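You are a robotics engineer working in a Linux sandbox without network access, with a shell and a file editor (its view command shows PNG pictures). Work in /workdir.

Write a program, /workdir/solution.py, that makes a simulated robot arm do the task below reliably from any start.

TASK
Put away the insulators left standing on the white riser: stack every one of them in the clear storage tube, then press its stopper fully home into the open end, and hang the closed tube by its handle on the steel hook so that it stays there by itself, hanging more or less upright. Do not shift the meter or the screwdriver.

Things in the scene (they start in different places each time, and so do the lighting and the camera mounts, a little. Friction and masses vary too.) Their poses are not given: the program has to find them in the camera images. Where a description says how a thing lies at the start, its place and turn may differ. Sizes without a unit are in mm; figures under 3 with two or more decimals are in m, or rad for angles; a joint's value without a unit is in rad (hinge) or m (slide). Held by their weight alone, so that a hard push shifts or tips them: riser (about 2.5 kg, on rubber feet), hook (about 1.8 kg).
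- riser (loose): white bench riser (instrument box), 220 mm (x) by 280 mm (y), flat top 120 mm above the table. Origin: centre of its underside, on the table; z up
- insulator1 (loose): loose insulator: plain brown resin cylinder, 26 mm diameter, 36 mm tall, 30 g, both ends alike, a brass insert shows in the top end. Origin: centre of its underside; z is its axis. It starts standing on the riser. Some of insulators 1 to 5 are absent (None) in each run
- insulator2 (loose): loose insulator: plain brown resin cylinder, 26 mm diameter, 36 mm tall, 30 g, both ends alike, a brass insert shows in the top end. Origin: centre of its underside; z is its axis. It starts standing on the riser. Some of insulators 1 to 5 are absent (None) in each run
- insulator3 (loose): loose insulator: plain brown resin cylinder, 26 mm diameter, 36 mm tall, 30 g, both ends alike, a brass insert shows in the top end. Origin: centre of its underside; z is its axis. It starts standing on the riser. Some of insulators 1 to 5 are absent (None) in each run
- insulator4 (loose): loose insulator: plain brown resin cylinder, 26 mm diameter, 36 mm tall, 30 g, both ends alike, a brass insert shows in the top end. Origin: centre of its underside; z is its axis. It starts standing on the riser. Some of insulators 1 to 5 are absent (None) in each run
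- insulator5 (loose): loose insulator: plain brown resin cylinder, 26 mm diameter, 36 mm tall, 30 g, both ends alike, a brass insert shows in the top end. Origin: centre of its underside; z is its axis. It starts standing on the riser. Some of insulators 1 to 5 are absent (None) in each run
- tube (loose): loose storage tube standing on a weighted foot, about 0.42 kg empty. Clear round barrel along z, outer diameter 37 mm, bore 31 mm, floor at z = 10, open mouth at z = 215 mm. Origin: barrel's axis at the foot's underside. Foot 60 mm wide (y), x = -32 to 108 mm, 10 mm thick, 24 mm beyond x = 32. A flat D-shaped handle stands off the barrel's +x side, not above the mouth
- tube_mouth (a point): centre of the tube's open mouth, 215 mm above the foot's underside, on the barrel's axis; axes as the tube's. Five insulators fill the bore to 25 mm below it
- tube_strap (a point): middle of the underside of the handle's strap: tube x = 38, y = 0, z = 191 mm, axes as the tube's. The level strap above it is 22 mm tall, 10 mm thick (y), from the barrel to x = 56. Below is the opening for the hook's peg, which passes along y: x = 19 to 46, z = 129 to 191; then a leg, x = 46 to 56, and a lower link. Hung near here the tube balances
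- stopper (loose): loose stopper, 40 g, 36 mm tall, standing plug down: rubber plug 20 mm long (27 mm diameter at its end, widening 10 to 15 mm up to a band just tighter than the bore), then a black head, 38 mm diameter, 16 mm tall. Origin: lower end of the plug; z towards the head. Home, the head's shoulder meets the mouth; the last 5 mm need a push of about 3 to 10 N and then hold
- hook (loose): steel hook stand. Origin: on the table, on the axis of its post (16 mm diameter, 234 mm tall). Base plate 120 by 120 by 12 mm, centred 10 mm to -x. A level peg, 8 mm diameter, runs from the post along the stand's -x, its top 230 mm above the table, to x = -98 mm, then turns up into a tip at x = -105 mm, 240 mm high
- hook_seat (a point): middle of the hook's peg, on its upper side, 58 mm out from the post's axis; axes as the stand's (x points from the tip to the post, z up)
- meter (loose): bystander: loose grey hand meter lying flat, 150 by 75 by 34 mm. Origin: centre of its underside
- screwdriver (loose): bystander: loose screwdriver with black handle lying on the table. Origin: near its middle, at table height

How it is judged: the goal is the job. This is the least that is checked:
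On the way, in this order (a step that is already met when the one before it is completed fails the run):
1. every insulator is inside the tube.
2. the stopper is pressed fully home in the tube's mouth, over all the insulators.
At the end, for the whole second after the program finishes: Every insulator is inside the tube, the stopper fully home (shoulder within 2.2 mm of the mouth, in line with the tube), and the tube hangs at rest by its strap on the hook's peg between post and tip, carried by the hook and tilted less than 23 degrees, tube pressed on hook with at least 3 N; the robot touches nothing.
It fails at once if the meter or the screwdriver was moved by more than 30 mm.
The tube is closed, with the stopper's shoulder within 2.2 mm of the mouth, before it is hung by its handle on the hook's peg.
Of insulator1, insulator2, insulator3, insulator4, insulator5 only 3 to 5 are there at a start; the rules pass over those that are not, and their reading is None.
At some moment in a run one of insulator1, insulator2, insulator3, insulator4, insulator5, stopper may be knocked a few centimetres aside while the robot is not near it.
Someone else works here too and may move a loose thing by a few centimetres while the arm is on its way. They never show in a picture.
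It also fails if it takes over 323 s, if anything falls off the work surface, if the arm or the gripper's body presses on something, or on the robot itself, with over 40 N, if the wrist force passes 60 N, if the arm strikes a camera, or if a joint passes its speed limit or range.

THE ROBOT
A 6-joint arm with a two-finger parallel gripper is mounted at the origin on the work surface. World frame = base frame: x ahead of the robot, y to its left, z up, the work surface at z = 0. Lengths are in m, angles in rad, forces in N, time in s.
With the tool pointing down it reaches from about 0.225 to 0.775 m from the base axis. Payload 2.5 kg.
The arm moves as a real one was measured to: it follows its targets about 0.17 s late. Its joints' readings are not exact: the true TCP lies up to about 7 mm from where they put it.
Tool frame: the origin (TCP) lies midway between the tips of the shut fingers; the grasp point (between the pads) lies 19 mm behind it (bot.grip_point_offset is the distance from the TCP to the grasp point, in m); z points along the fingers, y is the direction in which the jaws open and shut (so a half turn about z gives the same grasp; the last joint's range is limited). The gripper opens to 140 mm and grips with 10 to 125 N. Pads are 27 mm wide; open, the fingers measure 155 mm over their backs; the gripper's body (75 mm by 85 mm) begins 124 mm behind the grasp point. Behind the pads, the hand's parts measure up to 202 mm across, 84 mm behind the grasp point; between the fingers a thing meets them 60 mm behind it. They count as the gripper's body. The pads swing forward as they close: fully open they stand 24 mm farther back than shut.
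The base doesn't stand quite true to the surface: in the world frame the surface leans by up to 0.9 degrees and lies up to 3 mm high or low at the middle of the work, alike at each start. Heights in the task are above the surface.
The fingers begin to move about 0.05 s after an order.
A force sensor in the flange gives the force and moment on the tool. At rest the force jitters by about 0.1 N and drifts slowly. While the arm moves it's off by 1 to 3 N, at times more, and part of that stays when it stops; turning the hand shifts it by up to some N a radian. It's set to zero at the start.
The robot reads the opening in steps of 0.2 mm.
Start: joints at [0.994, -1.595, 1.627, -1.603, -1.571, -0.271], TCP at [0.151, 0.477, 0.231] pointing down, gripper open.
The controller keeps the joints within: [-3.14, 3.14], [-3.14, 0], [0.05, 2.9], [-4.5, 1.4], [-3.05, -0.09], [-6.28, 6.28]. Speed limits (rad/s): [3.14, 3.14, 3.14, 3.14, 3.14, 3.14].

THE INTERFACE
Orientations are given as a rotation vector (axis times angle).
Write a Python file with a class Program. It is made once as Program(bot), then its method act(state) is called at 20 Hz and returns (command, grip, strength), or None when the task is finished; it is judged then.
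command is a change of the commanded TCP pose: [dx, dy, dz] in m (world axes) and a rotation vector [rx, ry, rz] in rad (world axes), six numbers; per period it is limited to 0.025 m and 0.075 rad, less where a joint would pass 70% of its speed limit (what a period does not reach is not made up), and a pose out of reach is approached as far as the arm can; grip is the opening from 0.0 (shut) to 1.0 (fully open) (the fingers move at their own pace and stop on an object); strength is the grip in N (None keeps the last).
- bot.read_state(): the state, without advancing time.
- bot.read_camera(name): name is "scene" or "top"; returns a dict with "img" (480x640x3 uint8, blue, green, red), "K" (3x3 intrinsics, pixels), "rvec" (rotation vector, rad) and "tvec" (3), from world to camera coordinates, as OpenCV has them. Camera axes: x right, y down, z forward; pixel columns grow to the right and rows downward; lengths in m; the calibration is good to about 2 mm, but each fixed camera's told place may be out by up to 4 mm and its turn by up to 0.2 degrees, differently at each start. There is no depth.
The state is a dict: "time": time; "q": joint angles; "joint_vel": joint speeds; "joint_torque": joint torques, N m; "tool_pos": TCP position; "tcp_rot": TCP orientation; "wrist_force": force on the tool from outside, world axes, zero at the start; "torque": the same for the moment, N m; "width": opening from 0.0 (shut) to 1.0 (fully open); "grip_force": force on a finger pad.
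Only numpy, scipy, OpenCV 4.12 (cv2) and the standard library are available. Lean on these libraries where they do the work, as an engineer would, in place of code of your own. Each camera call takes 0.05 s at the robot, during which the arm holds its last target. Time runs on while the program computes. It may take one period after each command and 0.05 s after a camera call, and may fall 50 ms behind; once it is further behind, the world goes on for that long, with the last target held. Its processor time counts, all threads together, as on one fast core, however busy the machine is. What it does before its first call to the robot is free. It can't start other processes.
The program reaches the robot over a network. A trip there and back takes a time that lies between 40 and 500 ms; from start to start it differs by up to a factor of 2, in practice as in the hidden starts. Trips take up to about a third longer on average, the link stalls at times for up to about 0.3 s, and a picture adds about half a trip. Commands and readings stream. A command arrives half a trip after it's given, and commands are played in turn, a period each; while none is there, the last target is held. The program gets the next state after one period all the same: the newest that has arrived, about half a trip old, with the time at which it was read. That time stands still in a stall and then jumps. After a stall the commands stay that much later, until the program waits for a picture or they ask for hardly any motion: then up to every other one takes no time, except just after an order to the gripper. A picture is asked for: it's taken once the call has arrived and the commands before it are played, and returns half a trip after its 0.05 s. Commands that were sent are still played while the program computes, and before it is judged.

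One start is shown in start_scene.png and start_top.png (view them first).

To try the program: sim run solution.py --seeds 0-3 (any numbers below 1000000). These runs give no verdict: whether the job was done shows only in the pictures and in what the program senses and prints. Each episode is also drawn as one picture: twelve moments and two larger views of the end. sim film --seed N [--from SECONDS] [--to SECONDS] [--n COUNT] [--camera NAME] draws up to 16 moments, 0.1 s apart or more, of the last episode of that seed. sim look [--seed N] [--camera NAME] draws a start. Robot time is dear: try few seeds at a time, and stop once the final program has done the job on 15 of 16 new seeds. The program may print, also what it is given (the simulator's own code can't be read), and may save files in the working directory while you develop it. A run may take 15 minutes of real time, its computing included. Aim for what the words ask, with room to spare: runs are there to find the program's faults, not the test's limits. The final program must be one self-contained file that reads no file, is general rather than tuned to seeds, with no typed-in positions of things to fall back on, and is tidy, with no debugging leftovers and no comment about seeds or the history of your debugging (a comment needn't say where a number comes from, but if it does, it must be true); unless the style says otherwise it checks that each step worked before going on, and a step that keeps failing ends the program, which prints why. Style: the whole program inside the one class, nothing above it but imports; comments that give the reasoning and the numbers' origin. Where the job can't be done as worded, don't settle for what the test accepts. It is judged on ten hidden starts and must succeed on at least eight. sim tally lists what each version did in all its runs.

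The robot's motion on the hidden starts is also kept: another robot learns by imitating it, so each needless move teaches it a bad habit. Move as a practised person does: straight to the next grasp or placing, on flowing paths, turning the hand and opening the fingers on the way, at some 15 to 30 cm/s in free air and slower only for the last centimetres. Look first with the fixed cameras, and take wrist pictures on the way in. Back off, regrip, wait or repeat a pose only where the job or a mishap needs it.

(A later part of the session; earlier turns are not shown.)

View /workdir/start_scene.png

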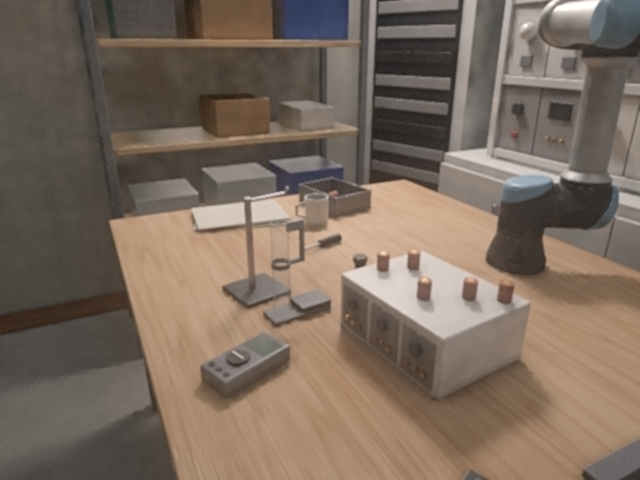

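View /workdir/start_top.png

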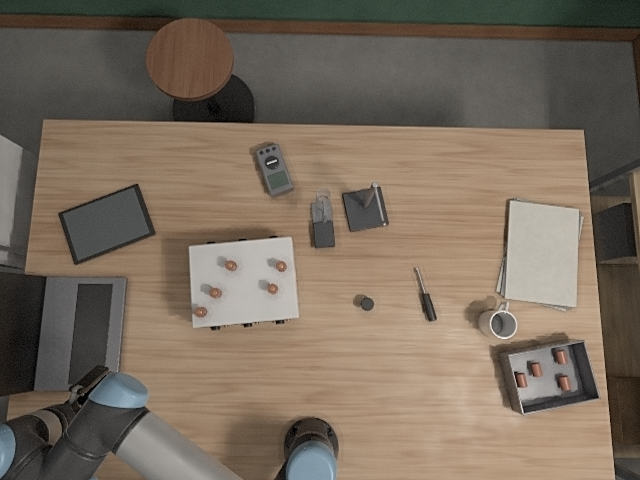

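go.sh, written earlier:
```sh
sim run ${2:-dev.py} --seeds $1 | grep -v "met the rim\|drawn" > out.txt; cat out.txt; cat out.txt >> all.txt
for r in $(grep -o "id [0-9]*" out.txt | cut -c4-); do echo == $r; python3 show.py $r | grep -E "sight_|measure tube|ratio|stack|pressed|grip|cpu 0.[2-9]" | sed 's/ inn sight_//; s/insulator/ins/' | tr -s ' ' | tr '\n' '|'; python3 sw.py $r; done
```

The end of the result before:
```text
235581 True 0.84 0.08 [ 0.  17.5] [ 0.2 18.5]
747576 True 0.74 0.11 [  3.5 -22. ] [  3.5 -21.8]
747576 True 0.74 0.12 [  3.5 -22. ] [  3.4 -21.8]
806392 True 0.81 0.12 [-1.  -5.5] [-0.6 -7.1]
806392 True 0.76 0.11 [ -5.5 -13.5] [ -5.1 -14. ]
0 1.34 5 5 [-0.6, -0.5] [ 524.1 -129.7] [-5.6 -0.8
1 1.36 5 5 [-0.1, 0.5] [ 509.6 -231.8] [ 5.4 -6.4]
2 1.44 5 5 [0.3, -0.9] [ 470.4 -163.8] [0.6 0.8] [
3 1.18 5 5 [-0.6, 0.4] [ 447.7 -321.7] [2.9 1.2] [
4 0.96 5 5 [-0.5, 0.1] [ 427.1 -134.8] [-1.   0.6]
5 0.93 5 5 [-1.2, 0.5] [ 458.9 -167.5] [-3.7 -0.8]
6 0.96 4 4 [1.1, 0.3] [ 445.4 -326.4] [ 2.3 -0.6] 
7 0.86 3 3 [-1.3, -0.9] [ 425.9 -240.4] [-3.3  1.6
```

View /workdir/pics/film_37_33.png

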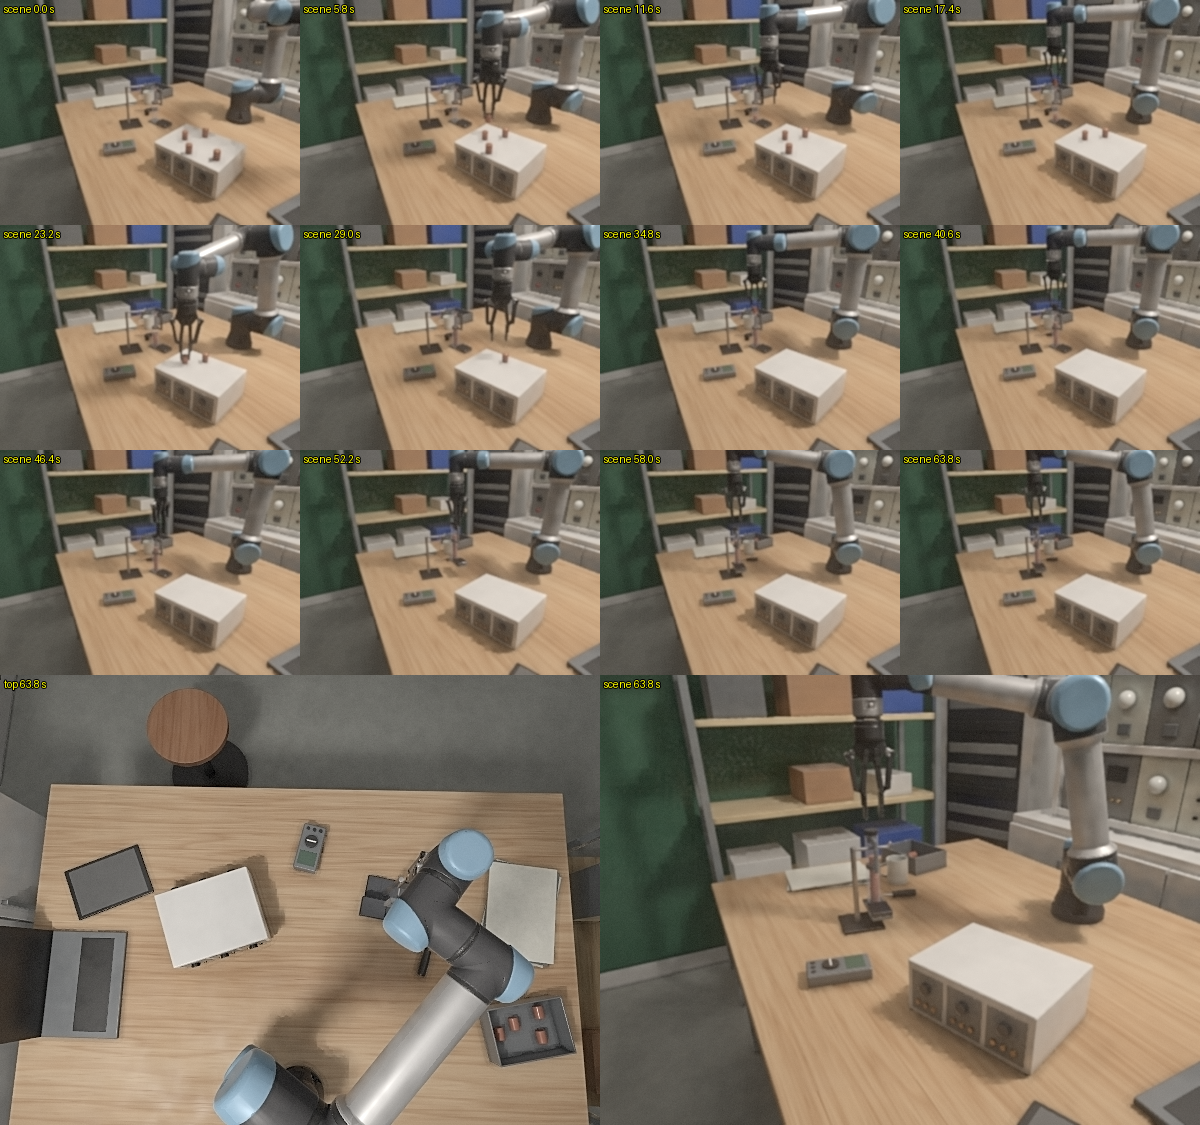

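```bash
cd /workdir && wc solution.py && sed -n 1,420p solution.py
```

```bash
cd /workdir && sed -n 420,850p solution.py
```

```bash
cd /workdir && sed -n '850,$p' solution.py
```

```bash
cd /workdir && cat dev.py ed.py go.sh; cat dev_miss.py; sim tally
```

```text
 1311  8561 69768 solution.py
import itertools
from collections import deque
from types import SimpleNamespace

import cv2
import numpy as np
from scipy.ndimage import gaussian_filter, uniform_filter1d
from scipy.signal import fftconvolve
from scipy.spatial.transform import Rotation
from scipy.special import expit


class Program:
    """Fill the tube with the insulators, stopper it and hang it on the hook.

    The bore leaves an insulator 2.5 mm of play, while cameras and arm are each out by several
    mm. So every sighting (a wire model fitted to a picture's edges) feeds one Kalman filter that
    holds the things' places together with the cameras' and joints' errors, and the hand is aimed
    through that filter. The wrist force tells whether a thing went in, and which way it missed.

    All work is done in the frame of the table's surface. A thing's pose is (x, y, z, yaw); the
    hand's is (x, y, z, yaw, tilt), the tilt being about the jaws' axis. The job is a generator
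    that yields one command per period.
    """

    class Failed(Exception):
        """The job can't go on."""

    class Mishap(Exception):
        """A step went wrong: stand back, look at everything afresh and try it again."""

    DT = 0.05
    # The surface in the world frame, alike at each start: its slopes along x and y and its height
    # at the base, from a plane fitted to things triangulated by both cameras over 24 starts.
    SLOPE_X, SLOPE_Y, HEIGHT = 0.0080, -0.0094, -0.0073
    # Denavit-Hartenberg rows (d, a, alpha) of a UR5e, which match this arm's readings.
    DH = ((0.1625, 0, np.pi / 2), (0, -0.425, 0), (0, -0.3922, 0),
          (0.1333, 0, np.pi / 2), (0.0997, 0, -np.pi / 2), (0.0996, 0, 0))

    # Shapes in mm, from the task; the collar, the lower link and the riser's feet are read off
    # the pictures. A row (x0, x1, y0, y1, z0, z1, r, opaque) is a box whose outline is widened by
    # r: an upright cylinder if the outline is a point, a level rod if it is a line.
    SHAPES = {
        "riser": [(-110, 110, -140, 140, 4, 120, 0, 1)],
        "insulator": [(0, 0, 0, 0, 0, 36, 13, 1)],
        "stopper": [(0, 0, 0, 0, 20, 36, 19, 1), (0, 0, 0, 0, 0, 20, 14, 1)],
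        "tube": [(-32, 108, -30, 30, 0, 10, 0, 1), (32, 108, -30, 30, 10, 24, 0, 1),
                 (18, 56, -5, 5, 191, 213, 0, 1), (46, 56, -5, 5, 129, 191, 0, 1),
                 (19, 56, -5, 5, 121, 129, 0, 1), (0, 0, 0, 0, 10, 215, 18.5, 0),
                 (0, 0, 0, 0, 121, 129, 19.5, 0)],
        "hook": [(-70, 50, -60, 60, 0, 12, 0, 1), (0, 0, 0, 0, 12, 234, 8, 1),
                 (-98, -8, 0, 0, 222, 230, 4, 1), (-104, -104, 0, 0, 228, 240, 4, 1)],
    }
    RISER_TOP, MOUTH, FLOOR, INSULATOR, PLUG = 0.120, 0.215, 0.010, 0.036, 0.020
    STRAP, PEG_TOP, PEG_TIP, SEAT = 0.191, 0.230, -0.109, -0.058
    OPENING = 0.140

    # The part of the table that is searched: what the arm can reach ahead of it (x0, x1, y0, y1).
    AREA = (0.2, 0.85, -0.5, 0.6)
    # Filter state: a constant 1, each camera's shift and turn, the joints' offsets, a shift for
    # the rest of the arm's error, then x, y, z of each thing.
    CAMERA = {"top": 1, "scene": 7}
    JOINTS, ARM, FIRST_THING, SIZE = slice(13, 19), slice(19, 22), 22, 52

    SPEED, ACCEL, TURN_RATE = 0.28, 0.7, 1.3
    TRIES = 4

    def __init__(self, bot):
        self.bot = bot
        normal = np.array([-self.SLOPE_X, -self.SLOPE_Y, 1.0])
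        self.lean = Rotation.align_vectors([normal], [[0, 0, 1]])[0].as_matrix()
        self.origin = np.array([0, 0, self.HEIGHT])
        self.shapes = {kind: np.array(rows) / 1000 for kind, rows in self.SHAPES.items()}

        # Spreads that go with the task's bounds: 4 mm and 0.2 degrees a camera, 7 mm at the TCP.
        camera = [0.0025] * 3 + [0.002] * 3
        spread = np.zeros(self.SIZE)
        spread[1:self.FIRST_THING] = camera * 2 + [0.002] * 6 + [0.001] * 3
        self.x, self.P = np.eye(self.SIZE)[0], np.diag(spread ** 2)
        self.x[self.ARM] = 0, 0, -0.0035    # the tips were seen this much below their reading

        self.riser, self.tube, self.hook, self.stopper = (
            self.new_thing(kind, i) for i, kind in enumerate(("riser", "tube", "hook", "stopper")))
        self.insulators = []        # those still on the riser
        self.stowed, self.total, self.closed = 0, None, False
        self.held = self.grip_offset = None
        self.clutter, self.robot, self.eyes = None, None, {}
        self.hand_seen = False

        self.wrench = deque(maxlen=12)
        self.sense(bot.read_state())
        self.sent = self.state["tool_pos"].copy(), Rotation.from_rotvec(self.state["tcp_rot"])
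        x_axis = self.lean.T @ self.sent[1].as_matrix()[:, 0]
        self.pose = np.r_[self.tcp, np.arctan2(x_axis[1], x_axis[0]), 0]
        self.home = self.tcp + [0, 0, 0.04]
        self.gap, self.strength = self.OPENING, 10
        flange = self.links(self.state["q"], 0)[-1]
        self.tool_length = np.linalg.norm(self.tcp - flange[:3, 3])
        self.script = self.job()

    def act(self, state):
        self.sense(state)
        try:
            return next(self.script)
        except StopIteration:
            print("Done: %d insulators stowed, the tube closed and hung." % self.stowed)
        except (self.Failed, self.Mishap) as why:
            print("Stopped:", why)
        return None

    def sense(self, state):
        self.state = state
        self.tcp = self.lean.T @ (state["tool_pos"] - self.origin)
        self.width = state["width"] * self.OPENING
        self.wrench.append(np.r_[state["wrist_force"] @ self.lean, state["torque"] @ self.lean])

    # ------------------------------------------------------------------ the job

    def job(self):
        self.survey()
        while self.insulators or self.held:
            yield from self.attempt("stowing an insulator", self.stow_insulator)
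        yield from self.attempt("closing the tube", self.close_tube)
        yield from self.attempt("hanging the tube", self.hang_tube)

    def attempt(self, what, step):
        for tries_left in reversed(range(self.TRIES)):
            try:
                return (yield from step())
            except self.Mishap as why:
                if not tries_left:
                    raise self.Failed("%s keeps failing: %s" % (what, why))
                print("Mishap in %s: %s" % (what, why))
            yield from self.stand_back()

    def stand_back(self):
        """Draw in towards the base until the cameras have a clear view, and find everything again."""
        yield from self.move([self.pose + [0, 0, 0.025, 0, 0]], 0.15)
        bearing = np.arctan2(self.pose[1], self.pose[0])
        spots = [np.r_[self.rz(bearing + turn) @ [0.27, 0, 0.27], self.pose[3:]] for turn in (0, 0.4, 0.8)]
        clear = (spot for spot in spots
                 if all(self.in_top_view(thing, self.robot_spheres(spot)) for thing in self.standing()))
        yield from self.travel(next(clear, np.r_[self.home, self.pose[3:]]))
        yield from self.settle()
        self.survey()

    def stow_insulator(self):
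        if not self.held:
            # Nearest the scene camera first, as it may hide the others, unless a neighbour stands
            # where a finger has to go.
            def order(thing):
                turn = abs(self.grasp(thing, 0.021, 0.050)[3] - self.facing_yaw())
                return turn + np.linalg.norm(self.place(thing)[:3] - self.eyes["scene"])
            # The tips take the top 15 mm, which leaves 21 mm free to enter the bore.
            yield from self.pick(min(self.insulators, key=order), 0.021, 0.050)
        yield from self.enter_mouth()
        self.look(self.tube)    # had it been moved, the way down would have been just as free
        yield from self.release(0.042)
        self.stowed += 1

    def close_tube(self):
        if not self.held:
            # The tips end 5 mm above the head's shoulder, so they stay clear of mouth and strap.
            yield from self.pick(self.stopper, 0.025, 0.064)
        yield from self.enter_mouth()
        yield from self.press_home()
        yield from self.release(0.054)
        self.closed = True

    def pick(self, thing, height, gap):
        """Take a standing insulator or the stopper, the finger tips `height` above its foot."""
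        self.check_in_place(thing)
        rows = self.shapes[thing.kind]
        above = np.array([0, 0, rows[:, 5].max() - height + 0.025, 0, 0])
        for _ in range(self.TRIES):
            yield from self.travel(self.grasp(thing, height, gap) + above, gap=gap)
            if not self.hand_seen:
                yield from self.settle()
            scene = self.look(thing, self.tube, *self.next_in_line(thing))
            self.check_stack(scene)
            if not self.hand_seen:
                self.sight_hand(scene)
            goal = self.grasp(thing, height, gap)
            if np.linalg.norm((goal - self.pose)[:2]) < 0.015:
                break
        else:
            raise self.Mishap("the %s keeps moving" % thing.kind)
        yield from self.lower_onto(goal, thing)
        yield from self.grip(thing, 2 * rows[0, 6], 22)
        if thing is not self.stopper:
            self.insulators.remove(thing)

    def next_in_line(self, target=None):
        """Stopper and hook are worth a look once the last insulator is being dealt with."""
        last = all(thing is target for thing in self.insulators)
        return [self.stopper, self.hook] if last and self.stopper not in (target, self.held) else []

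    def enter_mouth(self):
        """Carry the held thing to the tube and lower its end 8 mm into the bore."""
        for _ in range(self.TRIES):
            yield from self.travel(self.over_mouth(0.008))
            yield from self.settle()
            self.check_grip()
            self.sight_load(self.look(self.tube, *self.insulators, *self.next_in_line()))
            if np.linalg.norm((self.over_mouth(0) - self.pose)[:2]) < 0.012:
                break
        else:
            raise self.Mishap("the tube keeps moving")

        # Should it land on the rim, it is tried again where the bore now most likely is. The odds
        # are kept on a half-millimetre grid of shifts; they start from the filter's doubt.
        off = self.off_mouth(self.pose)[:2]
        shifts = np.stack(np.meshgrid(*[np.arange(-24, 25) * 0.0005] * 2), -1)
        doubt = np.linalg.inv(off @ self.P @ off.T + np.eye(2) * 0.001 ** 2)
        odds = (1 + ((shifts @ doubt) * shifts).sum(-1) / 4) ** -2.5
        along_pads = self.rz(self.pose[3])[:2, 0]
        free, shift = self.mean_wrench(3)[:3], np.zeros(2)
        for _ in range(2 * self.TRIES):
            push = yield from self.pass_rim(shift, free)
            if push is None:
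                break
            print("The %s met the rim." % self.held.kind)
            yield from self.move([np.r_[self.pose[:2], self.over_mouth(0.006)[2:]]], 0.05)
            yield from self.settle()
            self.look(self.tube)
            # The bore is not within the play of where it was tried. And a thing caught by one edge
            # tends to cock between the pads, so that the rim pushes it towards the bore.
            odds *= expit((np.linalg.norm(shifts - shift, axis=-1) - 0.003) / 0.0003)
            towards = np.tanh((shifts - shift) @ along_pads / 0.002)
            odds *= expit(10 * towards * (push[:2] @ along_pads) / max(push[2], 5))
            shift = shifts.reshape(-1, 2)[gaussian_filter(odds, 3, mode="constant").argmax()]
        else:
            self.loosen(self.held, [0.002, 0.002, 0])
            self.tube.in_place = False
            raise self.Mishap("the %s does not go into the mouth" % self.held.kind)
        if shift.any():
            self.loosen(self.tube, [0.0015, 0.0015, 0])
            self.loosen(self.held, np.r_[0.002 * along_pads, 0])
            self.correct(self.off_mouth(self.pose)[:2], [0, 0], 0.001)

    def over_mouth(self, height):
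        """The hand pose that has the held thing's lower end a height above the mouth."""
        end = self.place(self.tube)[:3] + [0, 0, self.MOUTH + height]
        return self.aim(self.grip_offset, end, *self.pose[3:])

    def off_mouth(self, pose):
        """The held thing's lower end as seen from the mouth, with the hand at a pose."""
        mouth = self.point(self.tube) + self.fixed([0, 0, self.MOUTH])
        return self.hand_point(pose, self.grip_offset) - mouth

    def pass_rim(self, shift, free):
        """Lower the held thing into the bore; returns the rim's push if that stops it."""
        lined_up, rim, inside = (self.over_mouth(height) + np.r_[shift, 0, 0, 0]
                                 for height in (0.004, 0, -0.008))
        yield from self.move([lined_up], 0.03)
        for _ in range(2):
            # Slowly, as the arm answers a touch only a quarter of a second later.
            if not (yield from self.feel([inside], 0.013, 3.0, free)):
                return None
            yield from self.wait(0.4)
            push = self.mean_wrench(3)[:3] - free
            if push[2] > 2.0:
                break       # otherwise it only grazed the rim and slid in
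        if rim[2] - self.tcp[2] > 0.006:
            return None     # well past the rim: that was the bore's wall
        # It may have slid up between the pads, but its end is now level with the mouth.
        self.loosen(self.held, [0, 0, 0.003])
        self.correct(self.off_mouth(np.r_[self.tcp, self.pose[3:]])[2:], [0], 0.001)
        return push

    def press_home(self):
        """Push until the force is twice the 10 N the plug can need: then the shoulder is down."""
        home = self.over_mouth(-self.PLUG)[2]
        self.strength, free = 40, self.mean_wrench(4)[:3]
        while (push := self.wrench[-1][:3] - free)[2] < 20:
            if self.pose[2] < home - 0.006:
                raise self.Mishap("the stopper meets no resistance")
            # Arm and grip give only 1 mm to some 15 N, so the end is slow. Yielding sideways lets
            # the plug centre itself.
            speed = 0.012 if self.pose[2] > home + 0.003 else 0.005
            yield self.command(self.pose + np.r_[0.0008 * push[:2].clip(-3, 3), -speed, 0, 0] * self.DT)
        short = self.tcp[2] - home
        yield self.command(np.r_[self.pose[:2], self.tcp[2] + 0.001, self.pose[3:]])
        yield from self.wait(0.15)
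        if short > 0.003:
            raise self.Failed("the stopper jams %.0f mm short of home" % (1000 * short))

    def hang_tube(self):
        if not self.held:
            yield from self.take_tube()
        # The peg is threaded through the middle of the opening (x = 32.5). With the foot 68 mm up,
        # the hook's tip passes 19 mm under the strap, and the foot is above meter and screwdriver.
        for _ in range(self.TRIES):
            yaw = yield from self.carry_to_hook()
            self.check_grip()
            self.look(self.hook)
            front = self.at_peg(self.PEG_TIP - 0.025, 0.0325, 0.068, yaw)
            if np.linalg.norm((front - self.pose)[:2]) < 0.012:
                break
        else:
            raise self.Mishap("the hook keeps moving")
        # It is set down with its centre of mass plumb below the peg, so that it hardly swings. That
        # centre is about 130 mm below the strap, near x = 38, and each insulator draws it inwards.
        uphill = self.rz(yaw + self.tube.turn)[:2, 0] @ [self.SLOPE_X, self.SLOPE_Y]
        balance = 0.038 - 0.001 * (self.stowed - 3) + 0.13 * uphill
        seated = self.PEG_TOP - self.STRAP
        thread = [self.at_peg(self.PEG_TIP - 0.012, 0.0325, 0.068, yaw),
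                  self.at_peg(self.SEAT, 0.0325, 0.068, yaw),
                  self.at_peg(self.SEAT, balance, seated + 0.004, yaw)]
        struck = yield from self.feel(thread, 0.07, 6.0)
        if struck or not (yield from self.feel([thread[-1] - [0, 0, 0.011, 0, 0]], 0.007, 2.5)):
            self.hook.in_place = False
            yield from self.move(thread[1::-1] + [front], 0.06)
            raise self.Mishap("the handle %s" % ("struck the hook" if struck else "missed the peg"))
        hung = np.r_[self.hand_point(self.pose, self.grip_offset) @ self.x, self.pose[3] + self.tube.turn]
        yield from self.release(0.034, 0.03)
        yield from self.move([self.pose + [0, 0, 0.08, 0, 0]], 0.15)
        yield from self.settle()
        yield from self.check_hanging(hung)

    def take_tube(self):
        """Grip the strap: it is flat, so it squares the tube up, and the weight hangs below it."""
        def on_strap():
            # The pads begin 10 mm from the stopper's head and end 6 mm above where the peg will be.
            tube = self.place(self.tube)
            point = tube[:3] + self.rz(tube[3]) @ [0.042, 0, self.STRAP + 0.006]
            return self.aim(self.fixed([0, 0, 0]), point, self.nearest_yaw(tube[3]), 0)

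        for _ in range(self.TRIES):
            yield from self.travel(on_strap() + [0, 0, 0.042, 0, 0], gap=0.034)
            self.look(self.tube, self.hook)
            goal = on_strap()
            if np.linalg.norm((goal - self.pose)[:2]) < 0.012:
                break
        else:
            raise self.Mishap("the tube keeps moving")
        yield from self.lower_onto(goal, self.tube)
        self.tube.turn = np.pi * round((self.tube.yaw - self.pose[3]) / np.pi)
        yield from self.grip(self.tube, 0.010, 40)

    def at_peg(self, along, across, lift, yaw):
        """The hand pose that has the peg's point x = `along` at the tube's x = `across`."""
        hook = self.place(self.hook)
        yaw = self.nearest_yaw(hook[3] + np.pi / 2, yaw)
        foot = (hook[:3] + self.rz(hook[3]) @ [along, 0, lift]
                - self.rz(yaw + self.tube.turn) @ [across, 0, 0])
        return self.aim(self.grip_offset, foot, yaw, 0)

    def carry_to_hook(self):
        """Bring the handle before the peg's tip by the shortest clear way; returns the yaw."""
        near = self.nearest_yaw(self.hook.yaw + np.pi / 2)
        options = []
        for yaw in near, near - np.pi * np.sign(near - self.pose[3]):
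            goal = self.at_peg(self.PEG_TIP - 0.025, 0.0325, 0.068, yaw)
            rise = np.r_[self.pose[:2], goal[2]]
            for back, side, high, turning in itertools.product(
                    (0.02, 0.06, 0.11), (0, -0.06, 0.06, -0.13, 0.13), (0, 0.08),
                    ((0.15, 0.95), (0.5, 1.0))):
                via = goal[:3] + self.rz(self.hook.yaw) @ [-back, side, 0]
                corners = [rise + [0, 0, high], via + [0, 0, high / 2]]
                options.append((corners, goal, 0.06, turning))
        path = self.best_path(options, self.gap)
        yield from self.follow(path, 0.2)
        return path[-1, 3]

    # ------------------------------------------------------------------ checks

    def check_grip(self):
        if self.width < self.held.width - 0.006:
            kind, self.held = self.held.kind, None
            raise self.Mishap("the %s slipped out of the hand" % kind)

    def check_in_place(self, thing):
        if thing.in_place is False:
            raise self.Mishap("the %s was moved" % thing.kind)

    def check_stack(self, scene):
        """The insulator last let go must show at its height in the tube, unless that is hidden."""
        if not self.stowed or not self.tube.in_place:
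            return
        heights = self.FLOOR + self.INSULATOR * (self.stowed - np.array([0.2, 0.4, 0.6, 0.8]))
        tube = self.seeming(scene, self.place(self.tube))
        points = tube[:3] + np.outer(heights, [0, 0, 1])
        R, rows = self.rz(tube[3]), self.shapes["tube"]
        hidden = self.hidden(scene.eye, points, self.tube, self.robot) | self.blocked(
            (points - tube[:3]) @ R, (scene.eye - tube[:3]) @ R, rows[rows[:, 7] > 0], 0.004)
        if hidden.sum() > 1:
            return
        columns, rows = np.round(self.project(scene, points[~hidden])).astype(int).T
        blue, green, red = scene.image[rows, columns].T
        # Through the barrel the resin gives 0.05 to 0.09 here, and the table's wood 0.01 to 0.02.
        self.redness2 = ((red - 2 * green + blue) / (red + green + blue)).max()
        self.redness = 1

    def check_hanging(self, hung):
        """The tube must show on the hook, and the job ends when it has stopped swinging."""
        scene = self.picture("scene")
        self.robot = self.robot_spheres(self.pose)
        hung = self.seeming(scene, hung)
        wires = self.visible(scene, self.shapes["tube"], hung, self.tube)[0]
        self.hang_score = self.fit(scene, wires, hung, 0.009)[1]
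        # Pictures come about a quarter of a swing apart, so two quiet pairs in a row mean rest.
        # A pair's difference over its gradient is the shift in pixels; noise alone gives 0.08.
        centre = self.project(scene, hung[:3] + self.rz(hung[3]) @ [0.03, 0, 0.04]).tolist()
        before, quiet, deadline = None, 0, self.state["time"] + 30
        while quiet < 3 and self.state["time"] < deadline:
            patch = cv2.GaussianBlur(cv2.getRectSubPix(scene.image.mean(-1), (50, 56), centre), (0, 0), 1.5)
            if before is not None:
                shift = np.sqrt((patch - before).var() / np.square(np.gradient(patch)).sum(0).mean())
                quiet = quiet + 1 if shift < 0.14 else 0
            yield self.command(self.pose)
            before, scene = patch, self.picture("scene")

    # ------------------------------------------------------------------ the hand

    def facing_yaw(self):
        """The yaw that has the jaws' axis across the scene camera's line of sight to the tube.

        The camera then sees the error along that axis. Along the line of sight, the pads take a
        thing as far off centre as the arm errs, which cancels if the yaw is kept until the tube.
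```

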